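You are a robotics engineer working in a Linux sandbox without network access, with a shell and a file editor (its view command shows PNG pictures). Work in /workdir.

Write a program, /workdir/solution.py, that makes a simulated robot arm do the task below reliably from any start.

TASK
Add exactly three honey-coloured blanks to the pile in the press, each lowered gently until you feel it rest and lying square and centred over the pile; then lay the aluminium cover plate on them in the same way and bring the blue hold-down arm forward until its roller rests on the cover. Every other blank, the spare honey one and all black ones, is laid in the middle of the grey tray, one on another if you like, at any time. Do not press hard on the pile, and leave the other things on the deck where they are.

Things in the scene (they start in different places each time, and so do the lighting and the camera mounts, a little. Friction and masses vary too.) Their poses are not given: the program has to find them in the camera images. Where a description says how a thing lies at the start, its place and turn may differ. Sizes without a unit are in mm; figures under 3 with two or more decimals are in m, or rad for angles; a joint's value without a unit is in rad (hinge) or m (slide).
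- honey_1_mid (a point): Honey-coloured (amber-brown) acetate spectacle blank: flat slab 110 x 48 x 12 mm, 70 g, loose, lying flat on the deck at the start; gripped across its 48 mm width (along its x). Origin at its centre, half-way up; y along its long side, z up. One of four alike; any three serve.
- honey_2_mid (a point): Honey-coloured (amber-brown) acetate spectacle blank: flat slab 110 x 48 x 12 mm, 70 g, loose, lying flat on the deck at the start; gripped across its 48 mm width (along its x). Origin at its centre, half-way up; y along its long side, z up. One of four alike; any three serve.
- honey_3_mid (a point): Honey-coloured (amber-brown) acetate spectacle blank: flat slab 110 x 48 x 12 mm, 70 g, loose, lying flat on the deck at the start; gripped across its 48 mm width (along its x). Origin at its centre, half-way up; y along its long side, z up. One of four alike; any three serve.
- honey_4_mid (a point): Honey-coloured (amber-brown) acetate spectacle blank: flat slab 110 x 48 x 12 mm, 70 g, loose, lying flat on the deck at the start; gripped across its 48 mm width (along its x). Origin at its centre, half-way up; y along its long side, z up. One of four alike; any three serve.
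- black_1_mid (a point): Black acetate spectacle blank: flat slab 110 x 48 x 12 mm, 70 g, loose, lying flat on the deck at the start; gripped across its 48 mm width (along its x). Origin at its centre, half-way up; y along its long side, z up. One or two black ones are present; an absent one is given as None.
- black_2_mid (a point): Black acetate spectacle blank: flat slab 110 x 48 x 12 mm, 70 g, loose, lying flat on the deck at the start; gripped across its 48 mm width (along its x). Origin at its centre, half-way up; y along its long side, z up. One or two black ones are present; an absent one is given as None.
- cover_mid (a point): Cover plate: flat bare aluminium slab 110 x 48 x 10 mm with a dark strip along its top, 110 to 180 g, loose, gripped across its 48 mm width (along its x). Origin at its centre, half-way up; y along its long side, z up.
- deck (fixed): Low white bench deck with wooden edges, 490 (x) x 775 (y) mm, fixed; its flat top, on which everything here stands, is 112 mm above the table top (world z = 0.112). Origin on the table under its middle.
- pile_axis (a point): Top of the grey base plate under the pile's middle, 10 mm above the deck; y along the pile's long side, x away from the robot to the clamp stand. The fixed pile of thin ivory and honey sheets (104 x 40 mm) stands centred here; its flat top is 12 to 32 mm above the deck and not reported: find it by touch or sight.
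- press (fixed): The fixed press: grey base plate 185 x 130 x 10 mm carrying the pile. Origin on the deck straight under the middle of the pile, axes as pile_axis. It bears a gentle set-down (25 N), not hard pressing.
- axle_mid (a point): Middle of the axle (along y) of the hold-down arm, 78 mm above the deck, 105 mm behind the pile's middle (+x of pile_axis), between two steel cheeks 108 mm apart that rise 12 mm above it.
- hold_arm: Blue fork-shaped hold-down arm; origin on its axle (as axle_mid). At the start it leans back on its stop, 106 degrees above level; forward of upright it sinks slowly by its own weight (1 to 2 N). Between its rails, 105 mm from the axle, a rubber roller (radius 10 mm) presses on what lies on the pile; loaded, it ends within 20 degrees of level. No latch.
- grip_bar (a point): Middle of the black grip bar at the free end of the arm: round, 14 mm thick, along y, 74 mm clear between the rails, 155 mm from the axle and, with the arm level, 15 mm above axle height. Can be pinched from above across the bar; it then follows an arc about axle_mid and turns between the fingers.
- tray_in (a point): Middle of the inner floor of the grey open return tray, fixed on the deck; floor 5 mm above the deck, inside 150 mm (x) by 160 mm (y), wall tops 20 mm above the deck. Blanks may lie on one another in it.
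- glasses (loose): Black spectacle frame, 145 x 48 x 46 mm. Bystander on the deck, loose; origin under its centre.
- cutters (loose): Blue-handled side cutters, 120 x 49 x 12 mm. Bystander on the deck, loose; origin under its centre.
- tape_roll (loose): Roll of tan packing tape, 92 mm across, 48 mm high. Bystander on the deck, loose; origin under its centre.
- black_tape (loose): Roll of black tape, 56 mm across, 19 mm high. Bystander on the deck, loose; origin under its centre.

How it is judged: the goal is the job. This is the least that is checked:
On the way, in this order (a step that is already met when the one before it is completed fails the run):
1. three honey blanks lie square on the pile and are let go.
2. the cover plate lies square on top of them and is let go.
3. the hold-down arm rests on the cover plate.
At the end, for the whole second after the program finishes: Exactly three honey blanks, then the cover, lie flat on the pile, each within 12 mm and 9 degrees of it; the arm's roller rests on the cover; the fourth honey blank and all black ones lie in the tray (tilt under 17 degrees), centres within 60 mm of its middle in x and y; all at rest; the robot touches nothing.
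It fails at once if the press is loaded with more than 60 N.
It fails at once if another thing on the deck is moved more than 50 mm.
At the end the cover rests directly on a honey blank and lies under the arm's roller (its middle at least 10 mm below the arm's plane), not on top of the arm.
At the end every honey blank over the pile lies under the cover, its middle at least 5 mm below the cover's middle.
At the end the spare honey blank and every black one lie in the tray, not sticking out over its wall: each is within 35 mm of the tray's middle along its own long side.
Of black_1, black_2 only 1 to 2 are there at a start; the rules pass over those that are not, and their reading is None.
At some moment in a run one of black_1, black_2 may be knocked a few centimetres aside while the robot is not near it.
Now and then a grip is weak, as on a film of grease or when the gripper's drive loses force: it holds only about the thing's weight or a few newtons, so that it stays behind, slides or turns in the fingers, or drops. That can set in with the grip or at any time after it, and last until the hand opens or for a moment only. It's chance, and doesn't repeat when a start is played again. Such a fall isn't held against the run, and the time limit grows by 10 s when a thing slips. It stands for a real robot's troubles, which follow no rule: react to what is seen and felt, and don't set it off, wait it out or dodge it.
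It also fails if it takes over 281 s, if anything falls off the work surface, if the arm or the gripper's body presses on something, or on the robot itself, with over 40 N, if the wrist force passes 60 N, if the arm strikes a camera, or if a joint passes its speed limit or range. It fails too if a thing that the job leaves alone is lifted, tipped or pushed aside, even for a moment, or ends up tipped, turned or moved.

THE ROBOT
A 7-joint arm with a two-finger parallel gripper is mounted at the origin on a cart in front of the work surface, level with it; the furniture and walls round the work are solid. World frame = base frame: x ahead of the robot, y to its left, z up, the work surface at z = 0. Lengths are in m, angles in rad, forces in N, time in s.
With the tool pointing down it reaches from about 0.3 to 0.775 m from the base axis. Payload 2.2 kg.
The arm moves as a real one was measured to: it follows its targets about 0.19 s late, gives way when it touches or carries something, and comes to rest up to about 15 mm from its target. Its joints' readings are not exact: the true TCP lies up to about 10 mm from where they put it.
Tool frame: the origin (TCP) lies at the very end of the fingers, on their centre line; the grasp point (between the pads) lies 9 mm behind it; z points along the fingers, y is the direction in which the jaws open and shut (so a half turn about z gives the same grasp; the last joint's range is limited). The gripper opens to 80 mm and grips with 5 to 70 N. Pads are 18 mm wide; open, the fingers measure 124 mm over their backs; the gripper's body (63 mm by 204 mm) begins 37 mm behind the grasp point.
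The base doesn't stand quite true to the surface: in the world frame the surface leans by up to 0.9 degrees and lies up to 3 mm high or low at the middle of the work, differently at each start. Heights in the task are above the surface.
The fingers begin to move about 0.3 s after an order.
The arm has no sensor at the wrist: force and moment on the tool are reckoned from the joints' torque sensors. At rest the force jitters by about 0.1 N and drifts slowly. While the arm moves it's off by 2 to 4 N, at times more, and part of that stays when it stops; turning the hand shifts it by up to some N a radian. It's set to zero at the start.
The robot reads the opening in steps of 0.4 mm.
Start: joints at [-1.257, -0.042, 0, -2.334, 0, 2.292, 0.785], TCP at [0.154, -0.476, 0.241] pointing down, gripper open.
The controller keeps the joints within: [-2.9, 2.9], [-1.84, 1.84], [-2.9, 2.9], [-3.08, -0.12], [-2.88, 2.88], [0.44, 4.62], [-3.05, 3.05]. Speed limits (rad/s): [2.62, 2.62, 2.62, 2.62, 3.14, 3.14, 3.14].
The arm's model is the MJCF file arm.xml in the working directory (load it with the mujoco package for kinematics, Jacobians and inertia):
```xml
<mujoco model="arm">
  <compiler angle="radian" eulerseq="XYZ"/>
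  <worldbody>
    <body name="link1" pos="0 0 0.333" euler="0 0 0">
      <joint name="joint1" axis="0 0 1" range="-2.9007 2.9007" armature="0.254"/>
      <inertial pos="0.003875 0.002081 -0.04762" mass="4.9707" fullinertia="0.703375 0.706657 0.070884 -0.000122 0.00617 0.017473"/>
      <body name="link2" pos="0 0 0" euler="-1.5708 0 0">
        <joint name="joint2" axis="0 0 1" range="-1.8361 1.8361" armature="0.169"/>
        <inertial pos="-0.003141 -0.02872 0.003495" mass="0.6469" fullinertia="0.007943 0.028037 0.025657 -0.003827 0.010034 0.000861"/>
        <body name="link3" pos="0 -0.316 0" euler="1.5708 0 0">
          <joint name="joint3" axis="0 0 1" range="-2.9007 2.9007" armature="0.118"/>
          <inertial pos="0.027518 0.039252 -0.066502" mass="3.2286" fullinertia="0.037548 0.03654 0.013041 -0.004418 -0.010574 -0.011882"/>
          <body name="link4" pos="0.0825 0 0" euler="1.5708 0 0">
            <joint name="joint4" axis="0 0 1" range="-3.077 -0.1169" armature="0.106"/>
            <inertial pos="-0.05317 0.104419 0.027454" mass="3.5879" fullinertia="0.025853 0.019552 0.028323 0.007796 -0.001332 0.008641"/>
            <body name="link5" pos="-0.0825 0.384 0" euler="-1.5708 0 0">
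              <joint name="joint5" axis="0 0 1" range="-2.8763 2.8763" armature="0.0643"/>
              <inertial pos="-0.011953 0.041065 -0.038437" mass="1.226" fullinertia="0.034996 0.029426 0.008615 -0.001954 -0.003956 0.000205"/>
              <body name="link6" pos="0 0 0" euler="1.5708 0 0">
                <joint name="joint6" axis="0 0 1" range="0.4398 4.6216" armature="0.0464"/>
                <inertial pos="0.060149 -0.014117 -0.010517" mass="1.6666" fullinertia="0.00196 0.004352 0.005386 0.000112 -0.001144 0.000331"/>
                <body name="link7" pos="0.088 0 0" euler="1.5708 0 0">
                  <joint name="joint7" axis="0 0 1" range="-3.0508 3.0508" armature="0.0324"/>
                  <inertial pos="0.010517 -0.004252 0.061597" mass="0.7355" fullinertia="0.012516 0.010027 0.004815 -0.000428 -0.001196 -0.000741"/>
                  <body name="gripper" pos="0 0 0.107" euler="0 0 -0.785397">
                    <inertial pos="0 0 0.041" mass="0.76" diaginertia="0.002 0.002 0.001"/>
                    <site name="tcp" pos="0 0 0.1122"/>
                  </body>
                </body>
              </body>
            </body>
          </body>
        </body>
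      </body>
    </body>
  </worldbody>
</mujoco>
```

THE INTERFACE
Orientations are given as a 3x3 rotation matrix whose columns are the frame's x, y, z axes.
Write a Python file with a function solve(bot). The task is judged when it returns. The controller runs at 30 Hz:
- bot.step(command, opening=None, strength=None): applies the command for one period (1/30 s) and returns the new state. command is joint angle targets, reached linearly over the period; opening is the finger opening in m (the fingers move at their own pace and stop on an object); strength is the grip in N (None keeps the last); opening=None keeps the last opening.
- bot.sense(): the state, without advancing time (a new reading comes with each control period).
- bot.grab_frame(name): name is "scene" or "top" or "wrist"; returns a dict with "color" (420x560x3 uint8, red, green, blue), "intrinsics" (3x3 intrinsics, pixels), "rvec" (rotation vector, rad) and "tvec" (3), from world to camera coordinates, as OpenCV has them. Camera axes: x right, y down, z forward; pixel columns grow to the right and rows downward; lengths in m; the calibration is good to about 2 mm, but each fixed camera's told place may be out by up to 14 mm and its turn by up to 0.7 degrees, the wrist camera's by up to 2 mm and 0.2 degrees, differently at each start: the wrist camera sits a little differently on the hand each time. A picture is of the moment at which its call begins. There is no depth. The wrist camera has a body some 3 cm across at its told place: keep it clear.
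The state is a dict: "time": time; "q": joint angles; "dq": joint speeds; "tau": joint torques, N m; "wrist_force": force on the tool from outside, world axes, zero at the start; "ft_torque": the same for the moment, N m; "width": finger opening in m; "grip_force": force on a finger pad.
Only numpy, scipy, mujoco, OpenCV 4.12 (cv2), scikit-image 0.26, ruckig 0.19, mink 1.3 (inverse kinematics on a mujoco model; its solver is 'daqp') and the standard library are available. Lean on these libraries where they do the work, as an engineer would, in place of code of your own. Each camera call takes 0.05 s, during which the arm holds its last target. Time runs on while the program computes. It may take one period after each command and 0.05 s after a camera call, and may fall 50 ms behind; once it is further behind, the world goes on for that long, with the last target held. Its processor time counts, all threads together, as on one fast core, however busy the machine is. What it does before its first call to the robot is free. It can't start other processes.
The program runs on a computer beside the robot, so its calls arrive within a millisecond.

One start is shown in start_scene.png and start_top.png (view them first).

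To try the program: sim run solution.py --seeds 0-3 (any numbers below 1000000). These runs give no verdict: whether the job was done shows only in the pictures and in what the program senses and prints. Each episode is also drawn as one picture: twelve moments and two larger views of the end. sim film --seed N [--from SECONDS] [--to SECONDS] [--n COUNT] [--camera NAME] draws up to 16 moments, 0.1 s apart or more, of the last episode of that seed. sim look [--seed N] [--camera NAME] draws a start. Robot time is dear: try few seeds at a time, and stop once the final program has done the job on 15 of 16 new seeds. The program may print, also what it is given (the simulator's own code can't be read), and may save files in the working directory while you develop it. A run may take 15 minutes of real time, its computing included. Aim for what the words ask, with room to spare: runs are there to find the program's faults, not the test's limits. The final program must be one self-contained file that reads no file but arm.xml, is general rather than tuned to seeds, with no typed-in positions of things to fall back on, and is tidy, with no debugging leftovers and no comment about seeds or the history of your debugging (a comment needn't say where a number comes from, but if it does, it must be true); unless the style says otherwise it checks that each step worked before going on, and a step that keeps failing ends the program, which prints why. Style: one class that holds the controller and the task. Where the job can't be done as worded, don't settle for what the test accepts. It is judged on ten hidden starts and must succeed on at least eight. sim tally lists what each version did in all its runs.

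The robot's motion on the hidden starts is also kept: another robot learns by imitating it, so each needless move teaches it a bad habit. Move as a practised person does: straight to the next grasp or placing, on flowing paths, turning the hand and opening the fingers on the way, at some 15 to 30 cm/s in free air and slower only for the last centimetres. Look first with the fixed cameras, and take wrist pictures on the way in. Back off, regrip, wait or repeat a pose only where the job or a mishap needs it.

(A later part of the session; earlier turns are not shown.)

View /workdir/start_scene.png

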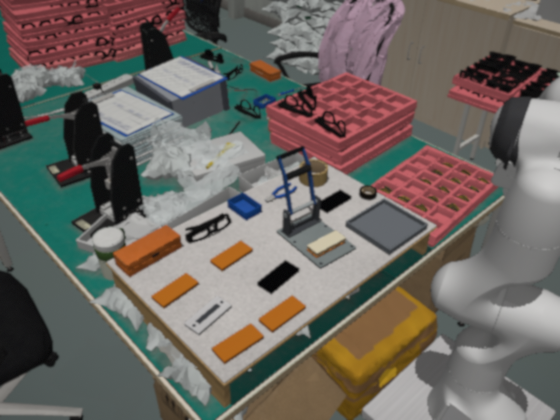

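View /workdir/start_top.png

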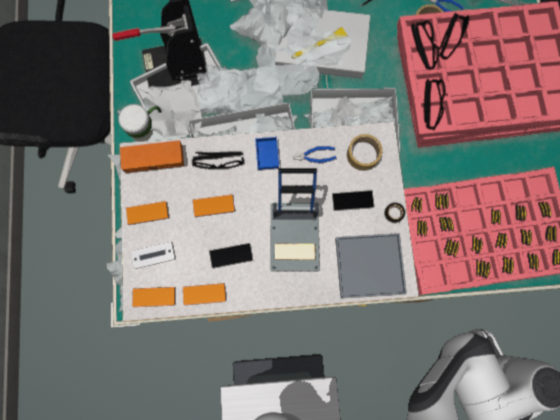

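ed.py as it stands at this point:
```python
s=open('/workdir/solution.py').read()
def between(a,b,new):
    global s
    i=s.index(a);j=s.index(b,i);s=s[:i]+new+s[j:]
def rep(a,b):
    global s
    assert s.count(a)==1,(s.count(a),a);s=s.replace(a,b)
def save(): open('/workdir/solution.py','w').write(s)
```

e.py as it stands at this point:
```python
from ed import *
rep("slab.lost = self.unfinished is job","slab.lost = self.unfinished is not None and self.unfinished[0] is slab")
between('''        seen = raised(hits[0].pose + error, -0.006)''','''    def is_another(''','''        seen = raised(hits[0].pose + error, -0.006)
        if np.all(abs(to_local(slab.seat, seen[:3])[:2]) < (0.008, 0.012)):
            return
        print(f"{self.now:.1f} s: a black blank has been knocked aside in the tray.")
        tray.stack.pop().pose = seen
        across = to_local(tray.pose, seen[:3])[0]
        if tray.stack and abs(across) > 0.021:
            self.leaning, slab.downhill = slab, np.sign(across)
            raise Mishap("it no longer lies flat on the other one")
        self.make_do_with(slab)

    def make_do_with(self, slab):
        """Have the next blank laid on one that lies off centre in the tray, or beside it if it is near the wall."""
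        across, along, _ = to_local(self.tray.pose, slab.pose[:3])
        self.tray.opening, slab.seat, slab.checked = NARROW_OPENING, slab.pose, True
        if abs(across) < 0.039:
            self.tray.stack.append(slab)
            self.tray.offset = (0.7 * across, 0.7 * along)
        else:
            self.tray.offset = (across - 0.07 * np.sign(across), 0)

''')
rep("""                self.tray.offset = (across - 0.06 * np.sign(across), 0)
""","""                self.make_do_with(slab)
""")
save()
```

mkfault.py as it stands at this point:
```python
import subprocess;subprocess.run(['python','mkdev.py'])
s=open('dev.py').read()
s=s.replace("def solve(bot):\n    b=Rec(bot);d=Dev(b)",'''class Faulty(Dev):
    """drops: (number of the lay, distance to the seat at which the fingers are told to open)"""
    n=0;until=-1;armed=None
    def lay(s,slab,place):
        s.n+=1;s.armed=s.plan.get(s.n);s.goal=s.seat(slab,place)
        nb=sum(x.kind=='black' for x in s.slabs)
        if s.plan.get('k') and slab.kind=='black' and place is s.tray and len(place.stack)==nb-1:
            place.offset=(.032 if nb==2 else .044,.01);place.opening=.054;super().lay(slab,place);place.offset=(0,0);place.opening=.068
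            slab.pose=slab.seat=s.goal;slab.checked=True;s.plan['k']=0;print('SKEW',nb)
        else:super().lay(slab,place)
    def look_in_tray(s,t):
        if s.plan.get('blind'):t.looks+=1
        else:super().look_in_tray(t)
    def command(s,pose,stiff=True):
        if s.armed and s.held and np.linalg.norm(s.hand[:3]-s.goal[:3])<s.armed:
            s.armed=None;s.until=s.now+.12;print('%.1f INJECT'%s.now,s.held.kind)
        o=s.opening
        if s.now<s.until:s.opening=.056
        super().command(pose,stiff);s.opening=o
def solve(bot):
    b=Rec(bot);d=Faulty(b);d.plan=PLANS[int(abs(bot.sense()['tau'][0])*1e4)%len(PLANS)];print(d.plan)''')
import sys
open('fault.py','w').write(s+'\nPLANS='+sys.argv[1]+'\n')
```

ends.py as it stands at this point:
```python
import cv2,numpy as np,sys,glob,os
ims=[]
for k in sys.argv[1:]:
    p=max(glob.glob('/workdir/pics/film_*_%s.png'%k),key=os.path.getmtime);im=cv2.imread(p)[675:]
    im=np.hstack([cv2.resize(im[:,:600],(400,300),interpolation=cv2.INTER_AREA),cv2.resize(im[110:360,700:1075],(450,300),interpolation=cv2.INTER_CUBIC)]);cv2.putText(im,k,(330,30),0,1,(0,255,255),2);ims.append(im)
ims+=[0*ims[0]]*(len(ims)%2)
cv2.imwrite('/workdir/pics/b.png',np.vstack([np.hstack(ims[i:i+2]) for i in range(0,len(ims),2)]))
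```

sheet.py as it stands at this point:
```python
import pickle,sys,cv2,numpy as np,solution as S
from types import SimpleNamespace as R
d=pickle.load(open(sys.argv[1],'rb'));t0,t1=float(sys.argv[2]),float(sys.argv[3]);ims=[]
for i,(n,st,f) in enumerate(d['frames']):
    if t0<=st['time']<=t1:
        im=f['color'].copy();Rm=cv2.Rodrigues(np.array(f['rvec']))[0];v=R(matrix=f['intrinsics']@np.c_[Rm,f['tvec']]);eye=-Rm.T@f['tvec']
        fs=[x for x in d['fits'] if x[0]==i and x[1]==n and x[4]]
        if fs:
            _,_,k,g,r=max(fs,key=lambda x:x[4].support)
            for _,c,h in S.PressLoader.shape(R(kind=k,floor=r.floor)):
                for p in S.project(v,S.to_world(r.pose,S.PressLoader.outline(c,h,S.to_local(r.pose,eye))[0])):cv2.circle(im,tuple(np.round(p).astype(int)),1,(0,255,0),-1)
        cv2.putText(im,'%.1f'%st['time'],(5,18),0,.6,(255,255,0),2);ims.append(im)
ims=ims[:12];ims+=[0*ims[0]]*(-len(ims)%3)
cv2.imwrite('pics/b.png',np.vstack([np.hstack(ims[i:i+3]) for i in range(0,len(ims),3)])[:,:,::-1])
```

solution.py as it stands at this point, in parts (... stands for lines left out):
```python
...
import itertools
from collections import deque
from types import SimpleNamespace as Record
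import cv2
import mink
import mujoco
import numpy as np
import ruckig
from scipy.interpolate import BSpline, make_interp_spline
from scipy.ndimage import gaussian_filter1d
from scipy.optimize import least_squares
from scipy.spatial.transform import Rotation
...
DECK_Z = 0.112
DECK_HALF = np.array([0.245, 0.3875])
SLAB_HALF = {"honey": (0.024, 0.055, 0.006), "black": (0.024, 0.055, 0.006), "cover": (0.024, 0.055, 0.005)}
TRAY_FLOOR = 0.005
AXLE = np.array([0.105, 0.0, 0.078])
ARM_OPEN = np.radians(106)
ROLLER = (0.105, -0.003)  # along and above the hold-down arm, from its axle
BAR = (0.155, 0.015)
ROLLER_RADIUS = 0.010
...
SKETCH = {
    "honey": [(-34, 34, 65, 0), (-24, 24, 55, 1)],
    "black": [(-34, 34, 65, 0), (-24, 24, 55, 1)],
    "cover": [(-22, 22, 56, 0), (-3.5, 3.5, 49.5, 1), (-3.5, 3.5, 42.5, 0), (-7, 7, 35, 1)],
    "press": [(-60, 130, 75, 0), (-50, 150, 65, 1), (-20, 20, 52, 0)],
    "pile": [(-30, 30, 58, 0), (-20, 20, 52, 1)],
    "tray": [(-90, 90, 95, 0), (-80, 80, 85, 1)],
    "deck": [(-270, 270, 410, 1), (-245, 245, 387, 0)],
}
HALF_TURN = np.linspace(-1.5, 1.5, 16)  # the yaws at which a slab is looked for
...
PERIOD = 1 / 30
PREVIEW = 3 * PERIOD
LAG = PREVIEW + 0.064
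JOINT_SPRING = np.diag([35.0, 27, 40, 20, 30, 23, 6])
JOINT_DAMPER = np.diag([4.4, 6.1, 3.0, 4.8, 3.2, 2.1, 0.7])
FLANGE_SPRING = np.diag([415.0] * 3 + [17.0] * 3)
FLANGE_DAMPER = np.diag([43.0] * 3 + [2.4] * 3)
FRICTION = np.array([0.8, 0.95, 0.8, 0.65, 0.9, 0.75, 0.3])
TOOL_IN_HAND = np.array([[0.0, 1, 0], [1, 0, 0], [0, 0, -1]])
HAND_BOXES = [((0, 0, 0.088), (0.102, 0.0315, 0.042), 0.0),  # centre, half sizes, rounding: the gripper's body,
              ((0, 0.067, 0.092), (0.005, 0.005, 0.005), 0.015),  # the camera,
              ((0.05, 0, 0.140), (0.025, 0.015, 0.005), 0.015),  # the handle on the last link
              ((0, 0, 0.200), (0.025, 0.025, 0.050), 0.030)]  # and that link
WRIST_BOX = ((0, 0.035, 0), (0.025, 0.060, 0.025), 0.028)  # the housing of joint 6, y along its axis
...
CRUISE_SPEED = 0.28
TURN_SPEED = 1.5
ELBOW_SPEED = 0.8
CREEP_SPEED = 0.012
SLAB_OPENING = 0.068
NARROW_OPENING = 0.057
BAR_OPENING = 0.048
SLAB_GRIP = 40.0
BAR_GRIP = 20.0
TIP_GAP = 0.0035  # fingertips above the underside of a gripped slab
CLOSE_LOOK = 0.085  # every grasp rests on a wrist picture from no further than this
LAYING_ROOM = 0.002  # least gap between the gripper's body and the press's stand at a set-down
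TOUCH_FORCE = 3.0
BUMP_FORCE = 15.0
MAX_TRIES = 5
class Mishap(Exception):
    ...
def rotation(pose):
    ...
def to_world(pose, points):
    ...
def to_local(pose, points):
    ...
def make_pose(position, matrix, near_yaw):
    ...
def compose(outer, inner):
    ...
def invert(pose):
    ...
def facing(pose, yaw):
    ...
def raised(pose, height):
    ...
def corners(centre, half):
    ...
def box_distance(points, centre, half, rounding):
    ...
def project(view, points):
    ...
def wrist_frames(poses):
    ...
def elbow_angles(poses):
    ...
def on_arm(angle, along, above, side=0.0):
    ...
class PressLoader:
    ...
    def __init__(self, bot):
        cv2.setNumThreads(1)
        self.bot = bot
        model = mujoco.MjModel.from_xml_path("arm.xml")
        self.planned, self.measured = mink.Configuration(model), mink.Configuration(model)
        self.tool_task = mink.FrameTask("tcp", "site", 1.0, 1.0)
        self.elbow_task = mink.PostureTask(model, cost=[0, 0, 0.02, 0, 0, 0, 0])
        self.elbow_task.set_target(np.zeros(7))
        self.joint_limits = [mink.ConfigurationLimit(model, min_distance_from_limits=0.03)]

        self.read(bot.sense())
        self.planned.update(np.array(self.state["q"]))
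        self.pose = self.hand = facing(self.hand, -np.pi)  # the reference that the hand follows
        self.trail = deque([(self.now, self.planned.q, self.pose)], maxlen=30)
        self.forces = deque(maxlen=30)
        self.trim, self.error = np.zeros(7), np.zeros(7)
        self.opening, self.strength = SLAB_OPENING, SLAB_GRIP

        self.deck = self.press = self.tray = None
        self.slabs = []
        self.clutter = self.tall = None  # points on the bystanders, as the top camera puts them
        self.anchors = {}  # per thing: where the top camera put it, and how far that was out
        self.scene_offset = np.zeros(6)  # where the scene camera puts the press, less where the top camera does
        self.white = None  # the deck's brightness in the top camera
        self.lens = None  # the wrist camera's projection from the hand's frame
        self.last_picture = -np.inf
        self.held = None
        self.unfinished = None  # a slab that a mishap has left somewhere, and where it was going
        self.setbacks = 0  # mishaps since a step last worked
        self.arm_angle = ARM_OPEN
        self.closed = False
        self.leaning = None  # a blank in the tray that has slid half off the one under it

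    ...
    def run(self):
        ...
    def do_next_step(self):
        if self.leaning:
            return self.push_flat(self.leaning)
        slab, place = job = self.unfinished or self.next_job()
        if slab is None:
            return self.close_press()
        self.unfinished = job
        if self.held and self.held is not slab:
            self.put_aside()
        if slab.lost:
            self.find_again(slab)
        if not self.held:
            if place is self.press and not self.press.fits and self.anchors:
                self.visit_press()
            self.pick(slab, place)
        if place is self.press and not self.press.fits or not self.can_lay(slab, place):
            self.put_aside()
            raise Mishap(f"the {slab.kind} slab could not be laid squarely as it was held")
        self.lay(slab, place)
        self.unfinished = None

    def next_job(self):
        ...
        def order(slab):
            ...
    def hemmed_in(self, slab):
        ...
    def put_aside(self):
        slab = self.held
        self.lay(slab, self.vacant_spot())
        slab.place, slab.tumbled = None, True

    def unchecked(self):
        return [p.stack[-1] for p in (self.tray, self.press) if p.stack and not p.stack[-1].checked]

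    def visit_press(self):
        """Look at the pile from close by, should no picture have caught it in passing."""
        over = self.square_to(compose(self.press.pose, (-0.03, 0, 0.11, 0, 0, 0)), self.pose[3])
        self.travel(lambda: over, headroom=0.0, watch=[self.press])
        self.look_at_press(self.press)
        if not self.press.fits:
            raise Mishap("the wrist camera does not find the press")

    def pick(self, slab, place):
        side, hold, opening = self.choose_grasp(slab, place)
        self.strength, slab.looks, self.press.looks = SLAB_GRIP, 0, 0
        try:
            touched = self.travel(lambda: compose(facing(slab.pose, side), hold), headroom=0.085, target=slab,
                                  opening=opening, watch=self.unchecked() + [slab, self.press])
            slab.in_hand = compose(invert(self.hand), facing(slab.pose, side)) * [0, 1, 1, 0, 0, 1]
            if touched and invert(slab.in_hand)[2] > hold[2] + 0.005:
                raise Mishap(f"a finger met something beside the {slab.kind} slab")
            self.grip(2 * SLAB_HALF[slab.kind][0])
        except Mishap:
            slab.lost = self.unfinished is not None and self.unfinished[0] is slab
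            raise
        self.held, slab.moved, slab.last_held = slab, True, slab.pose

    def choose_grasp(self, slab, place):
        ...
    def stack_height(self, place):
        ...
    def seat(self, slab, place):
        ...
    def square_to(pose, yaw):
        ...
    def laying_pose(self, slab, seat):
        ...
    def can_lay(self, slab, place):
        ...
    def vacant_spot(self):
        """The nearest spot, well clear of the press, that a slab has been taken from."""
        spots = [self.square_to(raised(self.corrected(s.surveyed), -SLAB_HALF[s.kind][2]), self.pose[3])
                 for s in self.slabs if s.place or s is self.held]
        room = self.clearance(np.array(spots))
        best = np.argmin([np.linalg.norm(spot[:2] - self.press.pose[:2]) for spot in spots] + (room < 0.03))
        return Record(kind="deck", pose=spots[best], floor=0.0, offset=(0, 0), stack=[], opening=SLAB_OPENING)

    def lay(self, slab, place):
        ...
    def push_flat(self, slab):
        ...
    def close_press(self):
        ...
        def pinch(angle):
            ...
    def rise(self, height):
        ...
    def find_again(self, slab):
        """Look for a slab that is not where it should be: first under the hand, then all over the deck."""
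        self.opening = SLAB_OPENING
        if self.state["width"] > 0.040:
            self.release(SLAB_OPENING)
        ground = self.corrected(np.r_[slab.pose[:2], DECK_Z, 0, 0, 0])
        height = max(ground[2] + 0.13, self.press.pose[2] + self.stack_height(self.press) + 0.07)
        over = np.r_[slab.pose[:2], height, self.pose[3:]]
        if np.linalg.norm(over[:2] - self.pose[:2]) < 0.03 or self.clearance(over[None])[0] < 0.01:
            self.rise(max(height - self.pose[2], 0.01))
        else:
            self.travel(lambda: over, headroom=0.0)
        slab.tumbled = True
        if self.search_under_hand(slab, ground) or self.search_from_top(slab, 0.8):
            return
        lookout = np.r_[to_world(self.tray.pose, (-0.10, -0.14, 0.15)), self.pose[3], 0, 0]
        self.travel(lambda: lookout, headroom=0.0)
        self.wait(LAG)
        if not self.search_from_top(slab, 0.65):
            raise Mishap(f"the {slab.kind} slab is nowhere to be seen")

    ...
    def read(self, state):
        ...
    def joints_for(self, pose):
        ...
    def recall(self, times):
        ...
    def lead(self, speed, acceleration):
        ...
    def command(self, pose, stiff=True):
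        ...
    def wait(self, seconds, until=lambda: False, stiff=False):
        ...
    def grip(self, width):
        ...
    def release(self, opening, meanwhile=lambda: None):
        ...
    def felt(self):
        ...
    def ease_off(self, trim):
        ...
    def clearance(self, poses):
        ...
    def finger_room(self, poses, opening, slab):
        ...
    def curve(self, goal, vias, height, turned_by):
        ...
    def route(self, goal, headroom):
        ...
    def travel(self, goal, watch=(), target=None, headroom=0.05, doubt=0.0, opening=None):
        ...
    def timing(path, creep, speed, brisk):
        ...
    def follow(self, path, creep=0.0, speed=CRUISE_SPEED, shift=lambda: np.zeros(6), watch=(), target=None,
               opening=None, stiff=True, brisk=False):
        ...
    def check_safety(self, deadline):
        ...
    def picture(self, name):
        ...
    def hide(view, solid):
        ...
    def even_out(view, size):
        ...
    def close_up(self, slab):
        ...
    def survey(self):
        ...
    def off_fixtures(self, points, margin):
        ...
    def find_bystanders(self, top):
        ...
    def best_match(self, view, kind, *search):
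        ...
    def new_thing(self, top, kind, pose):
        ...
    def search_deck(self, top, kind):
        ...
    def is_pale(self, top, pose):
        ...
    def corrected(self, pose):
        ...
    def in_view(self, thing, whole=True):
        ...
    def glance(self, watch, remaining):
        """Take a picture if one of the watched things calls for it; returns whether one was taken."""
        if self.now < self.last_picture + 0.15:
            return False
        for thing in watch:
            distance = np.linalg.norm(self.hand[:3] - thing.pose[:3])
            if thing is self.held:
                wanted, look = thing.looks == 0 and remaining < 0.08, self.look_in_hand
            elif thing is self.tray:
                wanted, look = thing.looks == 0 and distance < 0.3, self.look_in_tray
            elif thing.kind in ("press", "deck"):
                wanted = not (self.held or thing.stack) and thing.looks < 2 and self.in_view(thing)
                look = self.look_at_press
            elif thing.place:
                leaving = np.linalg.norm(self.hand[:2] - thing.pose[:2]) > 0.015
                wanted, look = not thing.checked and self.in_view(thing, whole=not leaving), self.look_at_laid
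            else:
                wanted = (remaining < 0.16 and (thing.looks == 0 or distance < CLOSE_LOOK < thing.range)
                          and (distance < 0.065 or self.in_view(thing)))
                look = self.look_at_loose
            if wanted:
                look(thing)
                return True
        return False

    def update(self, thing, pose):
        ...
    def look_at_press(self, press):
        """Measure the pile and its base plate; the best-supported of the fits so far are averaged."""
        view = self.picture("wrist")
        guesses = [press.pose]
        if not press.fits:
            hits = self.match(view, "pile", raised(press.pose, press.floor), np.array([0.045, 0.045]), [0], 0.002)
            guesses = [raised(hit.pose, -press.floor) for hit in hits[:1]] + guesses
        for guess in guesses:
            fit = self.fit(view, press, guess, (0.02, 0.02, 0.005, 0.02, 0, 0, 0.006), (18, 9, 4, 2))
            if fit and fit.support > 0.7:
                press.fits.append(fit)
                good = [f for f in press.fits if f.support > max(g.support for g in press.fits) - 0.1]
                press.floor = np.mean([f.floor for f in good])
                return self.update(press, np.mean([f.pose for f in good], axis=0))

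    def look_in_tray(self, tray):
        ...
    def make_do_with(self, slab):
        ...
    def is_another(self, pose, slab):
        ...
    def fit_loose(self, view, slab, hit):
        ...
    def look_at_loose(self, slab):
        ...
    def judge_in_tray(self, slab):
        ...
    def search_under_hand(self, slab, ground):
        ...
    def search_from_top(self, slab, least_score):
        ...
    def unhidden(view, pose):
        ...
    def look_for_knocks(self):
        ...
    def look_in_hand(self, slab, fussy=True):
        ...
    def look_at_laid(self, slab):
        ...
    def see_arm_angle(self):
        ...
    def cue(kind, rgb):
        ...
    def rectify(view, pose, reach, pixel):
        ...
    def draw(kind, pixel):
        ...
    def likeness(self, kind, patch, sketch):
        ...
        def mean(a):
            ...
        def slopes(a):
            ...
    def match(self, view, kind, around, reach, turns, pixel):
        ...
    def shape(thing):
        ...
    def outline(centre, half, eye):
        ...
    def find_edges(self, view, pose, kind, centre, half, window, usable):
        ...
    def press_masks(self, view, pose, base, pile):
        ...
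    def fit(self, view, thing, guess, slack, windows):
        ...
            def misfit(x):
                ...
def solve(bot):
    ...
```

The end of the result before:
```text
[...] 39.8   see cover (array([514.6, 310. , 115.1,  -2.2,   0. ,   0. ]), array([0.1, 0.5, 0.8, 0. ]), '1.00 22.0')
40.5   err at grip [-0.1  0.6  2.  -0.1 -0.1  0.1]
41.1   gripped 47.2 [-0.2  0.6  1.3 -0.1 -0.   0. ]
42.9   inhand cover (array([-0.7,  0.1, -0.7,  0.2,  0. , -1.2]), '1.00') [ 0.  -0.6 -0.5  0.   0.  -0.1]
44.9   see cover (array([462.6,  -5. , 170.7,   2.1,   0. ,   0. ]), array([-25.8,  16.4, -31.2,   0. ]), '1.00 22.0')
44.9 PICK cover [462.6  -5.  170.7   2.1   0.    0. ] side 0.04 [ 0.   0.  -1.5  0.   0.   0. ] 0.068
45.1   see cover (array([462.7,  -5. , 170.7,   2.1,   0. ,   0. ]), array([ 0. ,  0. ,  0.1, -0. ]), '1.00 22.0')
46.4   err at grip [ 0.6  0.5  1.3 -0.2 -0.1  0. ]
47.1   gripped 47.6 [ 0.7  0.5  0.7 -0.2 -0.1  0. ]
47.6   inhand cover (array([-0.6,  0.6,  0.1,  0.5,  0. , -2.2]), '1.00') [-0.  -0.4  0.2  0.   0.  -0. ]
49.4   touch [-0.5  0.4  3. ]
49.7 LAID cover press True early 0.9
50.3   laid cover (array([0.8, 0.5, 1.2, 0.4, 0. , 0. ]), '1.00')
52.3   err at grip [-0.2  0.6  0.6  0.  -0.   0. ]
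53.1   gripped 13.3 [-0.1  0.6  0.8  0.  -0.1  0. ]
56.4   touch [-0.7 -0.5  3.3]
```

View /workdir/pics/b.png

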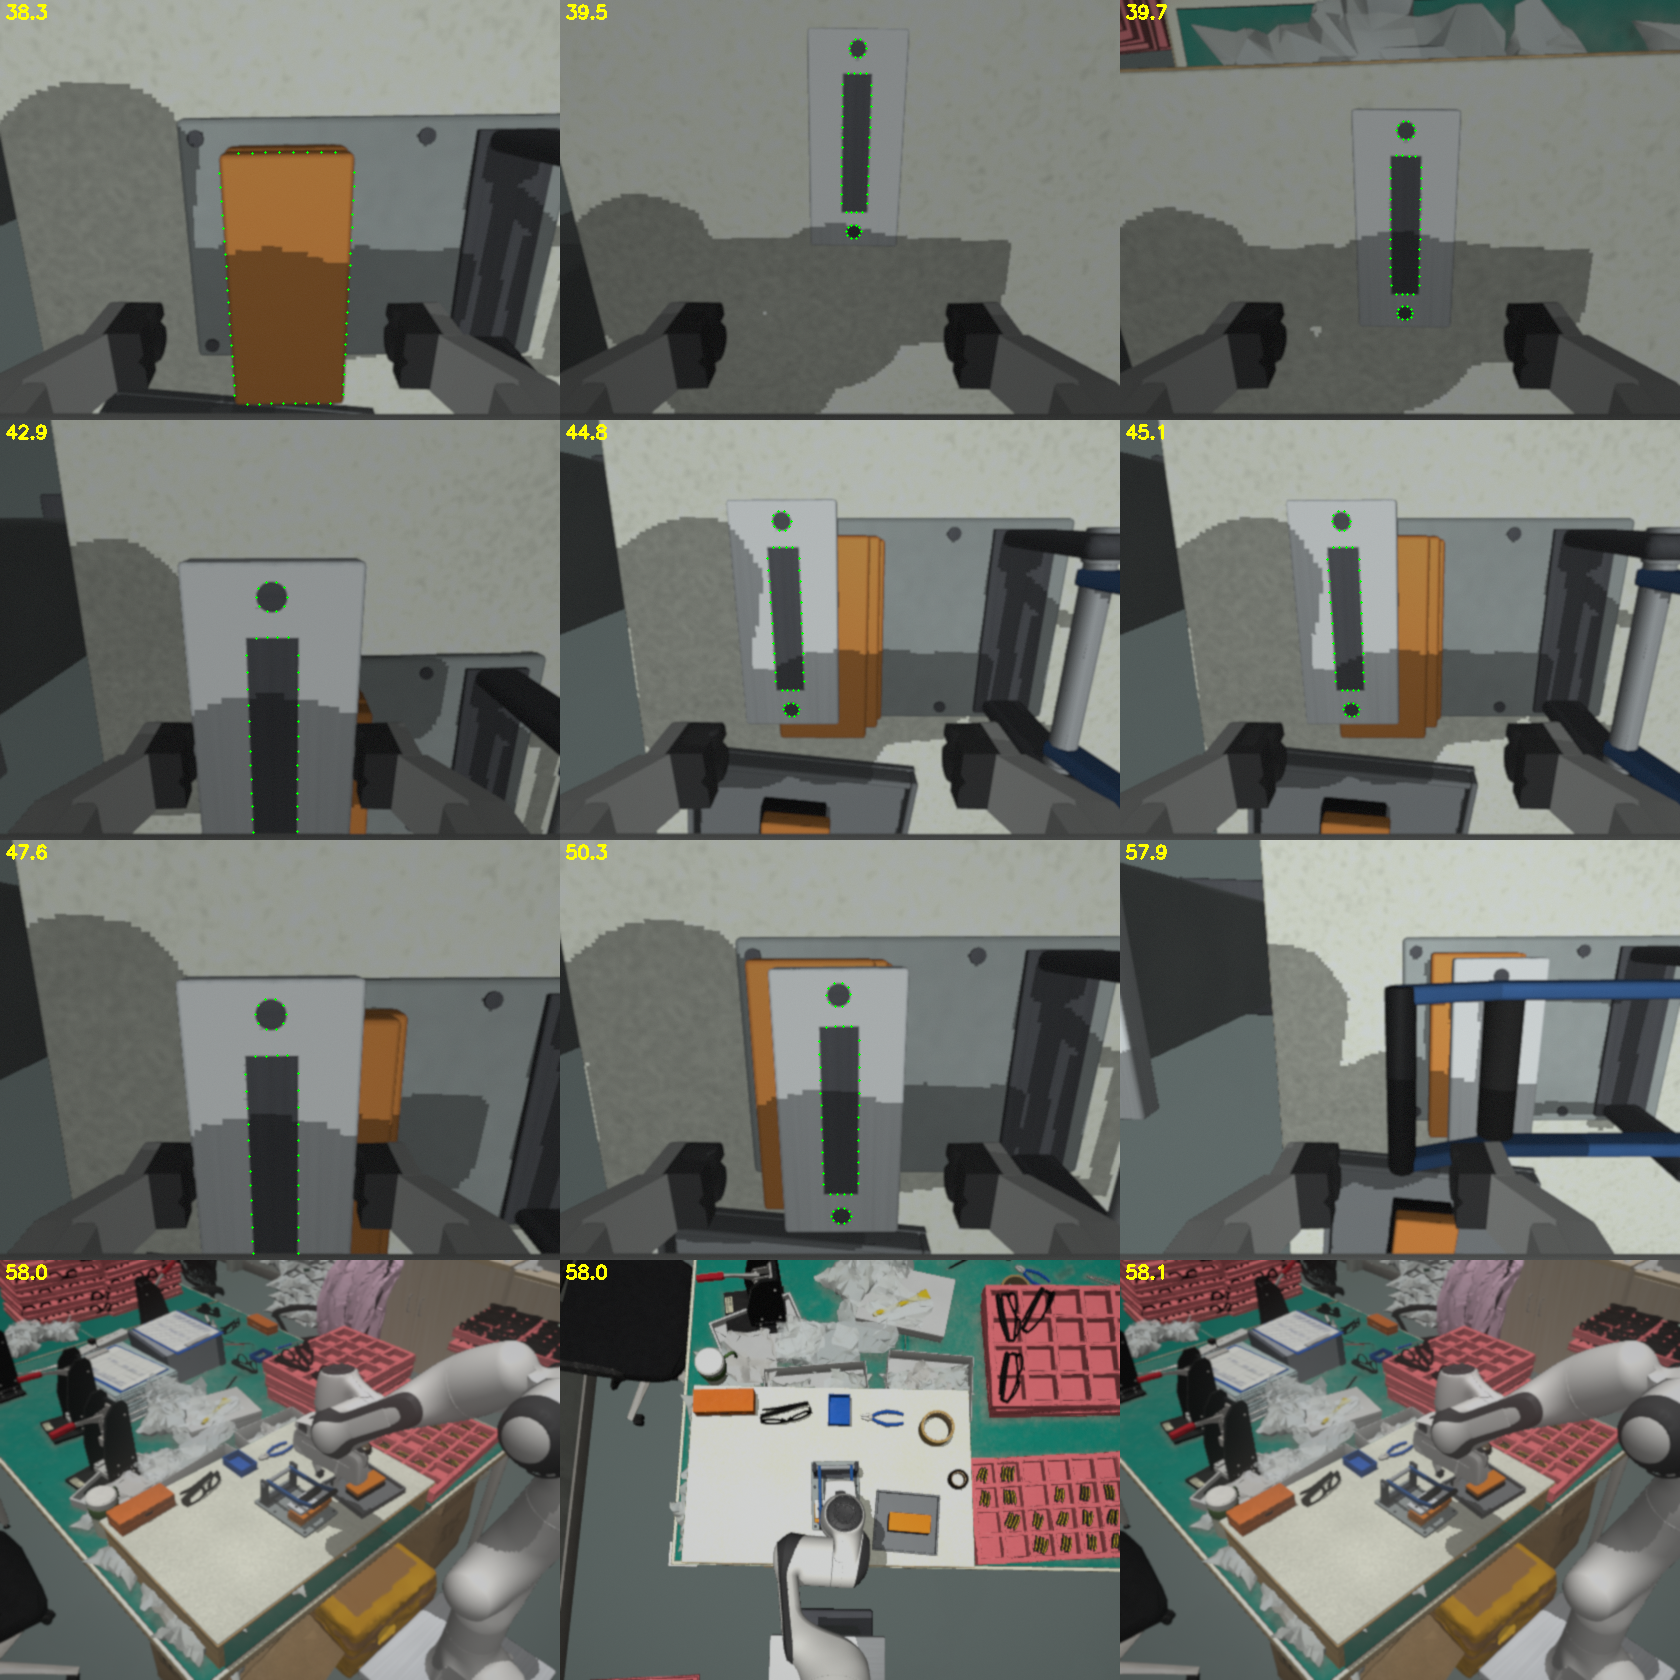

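```bash
cd /workdir && cat > e.py <<'EOF'
from ed import *
rep("""            self.find_again(slab)
        if not self.held:""","""            self.find_again(slab)
            self.jolted |= bool(self.press.stack) and self.near_pile(slab)
        if not self.held:""")
rep("""            self.pick(slab, place)
        if place is self.press and not self.press.fits or""","""            self.pick(slab, place)
        if self.jolted:
            self.put_aside()
            return self.visit_press()
        if place is self.press and not self.press.fits or""")
between('''    def visit_press(self):''','''    def pick(self''','''    def near_pile(self, slab):
        return bool(np.all(abs(to_local(self.press.pose, slab.pose[:3])[:2]) < (0.07, 0.125)))

    def visit_press(self):
        """Look at the pile from close by, should no picture have caught it in passing or a slab have fallen on it."""
        over = compose(self.press.pose, (-0.03, 0, self.stack_height(self.press) + 0.085, 0, 0, 0))
        self.travel(lambda: self.square_to(over, self.pose[3]), headroom=0.0)
        self.jolted = False
        if self.press.stack:
            top = self.press.stack[-1]
            top.checked, top.looks = False, 0
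            while not top.checked:
                self.look_at_laid(top)
        else:
            self.look_at_press(self.press)
        if not self.press.fits:
            raise Mishap("the wrist camera does not find the press")

''')
rep("self.travel(lambda: self.square_to(over, self.pose[3]), headroom=0.0)","self.travel(lambda: over, headroom=0.0)")
rep("""        over = compose(self.press.pose, (-0.03, 0, self.stack_height(self.press) + 0.085, 0, 0, 0))
""","""        height = self.stack_height(self.press) + 0.085
        over = self.square_to(compose(self.press.pose, (-0.03, 0, height, 0, 0, 0)), self.pose[3])
""")
rep("""        self.closed = False
""","""        self.closed = False
        self.jolted = False  # a slab has fallen on the pile since that was last checked
""")
rep("""                wanted = not (self.held or thing.stack) and thing.looks < 2 and self.in_view(thing)
""","""                wanted = (not self.held and thing.looks < 2 and self.in_view(thing)
                          and not any(self.near_pile(slab) for slab in self.slabs))
""")
rep("""            if fit and fit.support > 0.7:
                press""","""            if fit and fit.support > 0.7 and 0.006 < fit.floor < 0.040:
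                press""")
save()
EOF
python e.py; grep -n '"deck")' solution.py; sed -n '/def do_next_step/,/def next_job/p' solution.py
```

```text
861:            elif thing.kind in ("press", "deck"):
1136:            return cv2.matchTemplate(edges, wanted / wanted.sum(), cv2.TM_CCORR) - mean(coloured) * (kind != "deck")
    def do_next_step(self):
        if self.leaning:
            return self.push_flat(self.leaning)
        slab, place = job = self.unfinished or self.next_job()
        if slab is None:
            return self.close_press()
        self.unfinished = job
        if self.held and self.held is not slab:
            self.put_aside()
        if slab.lost:
            self.find_again(slab)
            self.jolted |= bool(self.press.stack) and self.near_pile(slab)
        if not self.held:
            if place is self.press and not self.press.fits and self.anchors:
                self.visit_press()
            self.pick(slab, place)
        if self.jolted:
            self.put_aside()
            return self.visit_press()
        if place is self.press and not self.press.fits or not self.can_lay(slab, place):
            self.put_aside()
            raise Mishap(f"the {slab.kind} slab could not be laid squarely as it was held")
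        self.lay(slab, place)
        self.unfinished = None

    def next_job(self):
```

```bash
cd /workdir && cat > e.py <<'EOF'
from ed import *
rep("not any(self.near_pile(slab) for slab in self.slabs))","not any(s.moved and self.near_pile(s) for s in self.slabs))")
rep("""                 for s in self.slabs if s.place or s is self.held]
""","""                 for s in self.slabs if s.place or s is self.held]
        spots = [spot for spot in spots
                 if all(s is self.held or np.linalg.norm(s.pose[:2] - spot[:2]) > 0.07 for s in self.slabs)] or spots
""")
save()
EOF
python e.py; awk 'length>120{print FNR": "$0}' solution.py; python mkfault.py "[{3:.11,6:.12}]"; sim run fault.py --seeds 37,38; python ends.py 37 38
```

View /workdir/pics/b.png

```text
seed 37: ran (55.98 s, 1.24 s of it while the program computed)
  peaks (forces smoothed over 0.04 s; joint_speed as a share of its limit): {'wrist_N': 3.9, 'joint_speed': 0.4}
  printed:
    {3: 0.11, 6: 0.12}
    22.0 INJECT honey
    23.0 s: the honey slab slipped out of the fingers.
    27.3 s: the honey slab slipped out of the fingers just above its seat.
    40.5 INJECT honey
    41.5 s: the honey slab slipped out of the fingers.
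    44.9 s: the fingers closed to 39 mm.
    48.1 s: the fingers closed to 35 mm.
    51.2 s: the fingers closed to 39 mm.
    54.5 s: the fingers closed to 39 mm.
    Giving up after 54 s: 5 tries in a row failed, the last because the fingers closed to 39 mm.
    r28957909 t-1.9 t+0.4 p+0.0? p-1.9 | err [3.2 4.2 5.4]
    weak [(26.5, 5.5)]
    laid: [5.4 3.1 0.2] [ 1.8  2.7 -0.1] [ 0.6  1.  -0.1] [ 1.  -3.6 -0.2]
seed 38: ran (80.19 s, 0.81 s of it while the program computed)
  peaks (forces smoothed over 0.04 s; joint_speed as a share of its limit): {'wrist_N': 5.94, 'joint_speed': 0.38}
  printed:
    {3: 0.11, 6: 0.12}
    23.7 INJECT honey
    24.7 s: the honey slab slipped out of the fingers.
    30.4 s: the honey slab does not lie square in the press.
    39.4 INJECT honey
    40.5 s: the honey slab slipped out of the fingers.
    Done after 79 s.
    r28996925 t+3.8 t-2.0 p+0.0 p+2.5 d+2.7 p-1.4 p+2.0 p+1.2 touch 0.4/2.4 w13.3 arm -1.0 want 2.4 | err [5.3 4.9 9.5]
    weak [(54.3, 11.0)]
    laid: [ 2.2 -0.1 -0.4] [ 2.  -2.1 -0.4] [ 1.5 -2.8 -0.1] [1.3 0.3 0.2] [ 1.2 -0.   0. ] [ 0.3  2.3 -0.2]
seed 37 drawn, picture: /workdir/pics/film_88_37.png
seed 38 drawn, picture: /workdir/pics/film_88_38.png
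2 run
```

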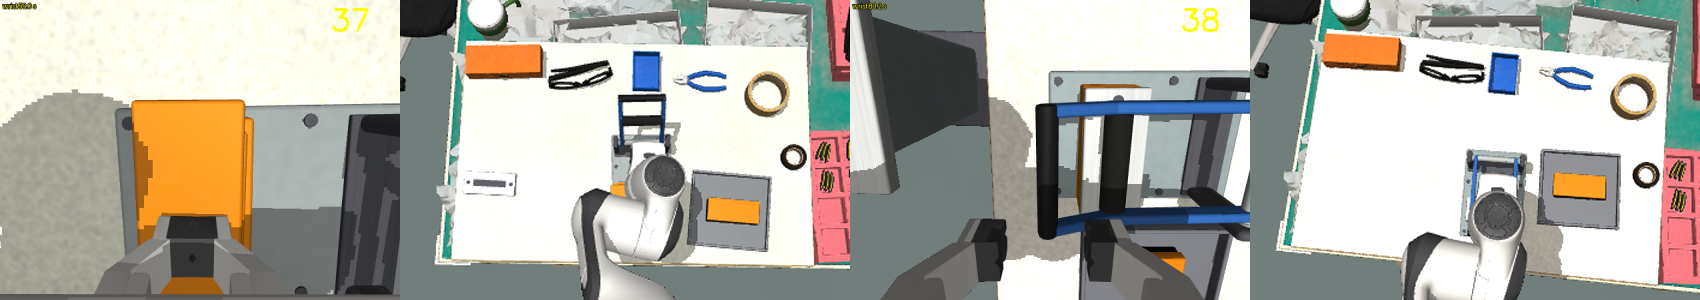

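```bash
cd /workdir && cut -c1-170 data/r28957909.txt | tail -48; echo; cut -c1-170 data/r28996925.txt | awk '$1>22 && $1<37'; python sheet.py data/r28957909.pkl 40 49
```

View /workdir/pics/b.png

```text
28.2   laid honey (array([ 5.4,  3.1, -1.9,  0.2,  0. ,  0. ]), '0.95')
29.8   see honey (array([400.8, 245.4, 114.6,  -7.2,   0. ,   0. ]), array([ 0.4,  1.2, -0.3, -0.5]), '0.96 22.0')
30.1   see honey (array([400.6, 246.5, 115.1,  -7.1,   0. ,   0. ]), array([-0.2,  1.1,  0.5,  0.1]), '1.00 22.0')
30.9   err at grip [ 0.4  0.1  1.3 -0.1 -0.2 -0. ]
31.5   gripped 47.6 [ 0.2 -0.   0.3 -0.1 -0.1 -0.1]
33.1   inhand honey (array([-0.5,  0.1, -0.5,  0. , -0. ,  1.3]), '0.88') [-0.  -0.1  1.2  0.   0.   0.1]
34.9   touch [-1.3  0.5  3.2]
35.3 LAID honey press True early -1.9
35.3 PICK honey [613.1 260.7 116.2 -21.4   0.    0. ] side -0.37 [ 0.   0.  -2.5  0.   0.   0. ] 0.068
36.0   laid honey (array([ 1.8,  2.7,  3.9, -0.1,  0. ,  0. ]), '0.84')
37.2   see honey (array([613.7, 258.5, 115.7, -21.6,   0. ,   0. ]), array([ 0.6, -2.2, -0.5, -0.2]), '0.98 22.0')
38.1   err at grip [ 0.2  0.8  2.1 -0.1 -0.1  0. ]
38.8   gripped 47.6 [ 0.1  0.5  1.6 -0.1 -0.   0. ]
40.7   inhand honey (array([-0.5,  0.1, -0.3,  0. , -0. , -0.8]), '0.95') [ 0.  -0.8  0.4  0.   0.  -0. ]
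42.7   see honey (array([485.3,  -8.6, 168.7,   1.2,   0. ,   0. ]), array([ -3.1,  13.2, -19.8,  -0.9]), '0.95 22.0')
42.7   see honey (array([484.4,  -9. , 163.4,   2.8,  -3. ,  -6.8]), array([ -4. ,  12.9, -25.2,   0.6]), '0.95 22.0')
42.7 PICK honey [485.3  -8.6 168.7   1.2   0.    0. ] side 0.02 [ 0.   0.  -1.6  0.   0.   7.2] 0.068
43.0   see honey (array([485.3,  -8.6, 168.7,   1.3,   0. ,   0. ]), array([-0. ,  0. , -0. ,  0.1]), '0.95 22.0')
43.0   see honey (array([484.8,  -8.9, 165.3,   2.1,  -2.1,  -3.9]), array([-0.6, -0.3, -3.4,  0.8]), '0.95 22.0')
44.2   err at grip [ 0.5 -0.2  1.2 -0.1 -0.1  0.1]
46.0   see honey (array([483.4,  -8.8, 157.5,   1.3,   0. ,   0. ]), array([ -1.9,  -0.2, -11.2,   0. ]), '0.93 22.0')
46.0   see honey (array([484.6,  -9. , 164.9,   2.4,  -2.8,  -5.4]), array([-0.7, -0.4, -3.8,  1.1]), '0.95 22.0')
46.0   see honey (array([482.2, -23.6, 146.6,   0.9,   0. ,   0. ]), array([ -3.1, -15. , -22.1,  -0.4]), '0.93 22.0')
46.0   see honey (array([482.3, -23.3, 146.8,   1.1,  -1.2,  -0.4]), array([ -3. , -14.6, -21.9,  -0.2]), '0.90 22.0')
46.0   see honey (array([485.3,  -8.7, 169.3,   1.1,   0. ,   0. ]), array([-0. , -0.1,  0.6, -0.2]), '0.95 22.0')
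46.0   see honey (array([485.8,  -9. , 172.3,   0.6,  -0.2,   3.9]), array([ 0.5, -0.3,  3.6, -0.7]), '0.93 22.0')
46.0 PICK honey [485.3  -8.7 169.3   1.1   0.    0. ] side 0.02 [ 0.   0.  -1.6  0.   0.   7.2] 0.068
46.2   see honey (array([485.2,  -8.7, 169.2,   1.2,   0. ,   0. ]), array([-0.1, -0. , -0.1,  0.1]), '0.92 22.0')
46.2   see honey (array([484.8,  -8.9, 166.5,   1.8,  -2. ,  -3.3]), array([-0.4, -0.2, -2.8,  0.7]), '0.92 22.0')
47.5   err at grip [ 0.4 -0.2  1.1  0.  -0.1  0.1]
49.3   see honey (array([483.1,  -8.6, 155.7,   1.3,   0. ,   0. ]), array([ -2. ,   0.1, -13.5,   0.1]), '0.93 22.0')
49.3   see honey (array([483.3,  -8.7, 157. ,   1.4,  -0.1,  -0.5]), array([ -1.8,   0. , -12.2,   0.1]), '0.93 22.0')
49.3   see honey (array([482.1, -23.7, 146.5,   0.9,   0. ,   0. ]), array([ -3. , -14.9, -22.7,  -0.3]), '0.76 22.0')
49.3   see honey (array([482.1, -23.3, 146.7,   1.2,  -0.4,  -0.5]), array([ -3. , -14.6, -22.5,  -0. ]), '0.75 22.0')
49.3   see honey (array([485.3,  -8.5, 169.6,   1. ,   0. ,   0. ]), array([ 0.1,  0.2,  0.4, -0.3]), '0.75 22.0')
49.3   see honey (array([484.5, -12.1, 163.9,   1. ,  -0.2,  -0.3]), array([-0.6, -3.4, -5.3, -0.2]), '0.70 22.0')
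49.3 PICK honey [485.3  -8.5 169.6   1.    0.    0. ] side 0.02 [ 0.   0.  -1.6  0.   0.   7.2] 0.068
49.5   see honey (array([485.2,  -8.6, 169.5,   1.2,   0. ,   0. ]), array([-0.1, -0.1, -0.1,  0.3]), '0.92 22.0')
49.5   see honey (array([485.1,  -8.7, 168.4,   1.4,  -1. ,  -1.2]), array([-0.2, -0.2, -1.2,  0.5]), '0.92 22.0')
50.6   err at grip [ 0.5 -0.3  1.1  0.  -0.1  0.1]
52.4   see honey (array([483.1,  -8.8, 155.4,   1.3,   0. ,   0. ]), array([ -2.1,  -0.2, -14.1,   0.1]), '0.93 22.0')
52.4   see honey (array([484. ,  -9. , 162.5,   2. ,   2.1,  -6.1]), array([-1.2, -0.4, -7. ,  0.7]), '0.97 22.0')
52.4   see honey (array([484.5, -12.7, 163.2,   1. ,   0. ,   0. ]), array([-0.7, -4.1, -6.3, -0.3]), '0.73 22.0')
52.4   see honey (array([484.3, -12.7, 162. ,   1.4,  -1.4,  -1.6]), array([-0.9, -4.1, -7.5,  0.2]), '0.73 22.0')
52.4 PICK honey [484.5 -12.7 163.2   1.    0.    0. ] side 0.02 [ 0.   0.  -1.6  0.   0.   7.2] 0.068
52.7   see honey (array([485.2,  -8.7, 169.2,   1.3,   0. ,   0. ]), array([0.8, 4. , 6. , 0.3]), '0.92 22.0')
52.7   see honey (array([484.8,  -8.9, 166.4,   2. ,  -2.2,  -3.5]), array([0.3, 3.8, 3.2, 1. ]), '0.89 22.0')
53.8   err at grip [ 0.2 -0.2  1.3  0.  -0.1  0.1]

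23.8   inhand honey (array([ 0.5,  1.7,  1.8, -0.2,  0. , -2.2]), '0.91') [ 0.   0.6  2.3 -0.  -0.   0. ]
25.9   see honey (array([456.1, -30.5, 140.4,   3.9,   0. ,   0. ]), array([ -0.2,   4.7, -25.2,   2.5]), '0.93 22.0')
25.9   see honey (array([456.4, -30.8, 139.6,   3.8,  -1.1,  -0.9]), array([  0. ,   4.3, -25.9,   2.4]), '0.91 22.0')
25.9 PICK honey [456.1 -30.5 140.4   3.9   0.    0. ] side 0.07 [ 0.   0.  -2.5  0.   0.   0. ] 0.068
26.2   see honey (array([456.3, -30.3, 140.8,   3.8,   0. ,   0. ]), array([ 0.2,  0.2,  0.5, -0.1]), '0.91 22.0')
26.2   see honey (array([456.3, -30.6, 139.2,   4. ,  -1.6,  -1.9]), array([ 0.2, -0.1, -1.1,  0.1]), '0.91 22.0')
26.6   see honey (array([456.2, -31. , 140.1,   3.8,   0. ,   0. ]), array([-0.1, -0.6, -0.7,  0.1]), '0.88 22.0')
26.6   see honey (array([456.3, -30.3, 139. ,   3.9,  -0.7,  -2.5]), array([-0. , -0. , -1.8,  0.2]), '0.91 22.0')
27.4   err at grip [ 0.2  1.1  0.8 -0.2 -0.1 -0. ]
28.0   gripped 47.6 [ 0.3  1.1  0.4 -0.2 -0.1 -0. ]
28.4   inhand honey (array([ 0.4,  1.1,  1.9,  0.2,  0. , -1.2]), '1.00') [-0.  -1.1  1.7  0.   0.   0. ]
28.9   touch [1.  0.4 3.4]
29.3 LAID honey press True early 0.0
29.3 PICK honey [398.5 170.4 118.6  -1.7   0.    0. ] side -0.03 [ 0.   0.  -2.5  0.   0.   0. ] 0.068
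30.0   laid honey (array([7.5, 0.1, 4.3, 4.1, 0. , 0. ]), '0.89')
30.4 PICK honey [463.5 -32.9 141.4   5.5   0.    0. ] side 0.10 [ 0.   0.  -0.5  0.   0.   0. ] 0.068
31.0   see honey (array([464.4, -33.7, 141.6,   5.4,   0. ,   0. ]), array([ 0.9, -0.7,  0.2, -0.1]), '0.98 22.0')
31.4   see honey (array([463.7, -33.2, 141.3,   5.1,   0. ,   0. ]), array([-0.7,  0.4, -0.3, -0.2]), '0.86 22.0')
31.4   see honey (array([463.7, -33.3, 140.4,   5.2,  -0.5,  -1.2]), array([-0.7,  0.3, -1.2, -0.1]), '0.98 22.0')
32.2   err at grip [ 0.1  1.6  1.2 -0.1 -0.1  0. ]
32.8   gripped 47.6 [ 0.1  1.   0.6 -0.2 -0.1  0. ]
33.3   inhand honey (array([ 0.5,  0.2, -0.2,  0.4, -0. , -1.4]), '0.96') [-0.  -1.6 -0.7  0.   0.  -0. ]
35.0   touch [-1.5 -0.7  3.9]
35.4 LAID honey press True early 2.5
35.4 PICK honey [398.5 170.4 118.6  -1.7   0.    0. ] side -0.03 [ 0.   0.  -2.5  0.   0.   0. ] 0.068
36.1   laid honey (array([2.1, 0.6, 0.7, 0.1, 0. , 0. ]), '0.71')
36.1   laid honey (array([-10. ,   0.8,   2.1,  -0.3,   0. ,   0. ]), '0.21')
36.1   laid honey (array([ 2.1,  0.6,  0.7, -0. ,  0. ,  0. ]), '0.80')
36.8   see honey (array([397.1, 171.1, 116.5,  -2.4,   0. ,   0. ]), array([-1.3,  0.7, -2.2, -0.7]), '0.98 22.0')
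```

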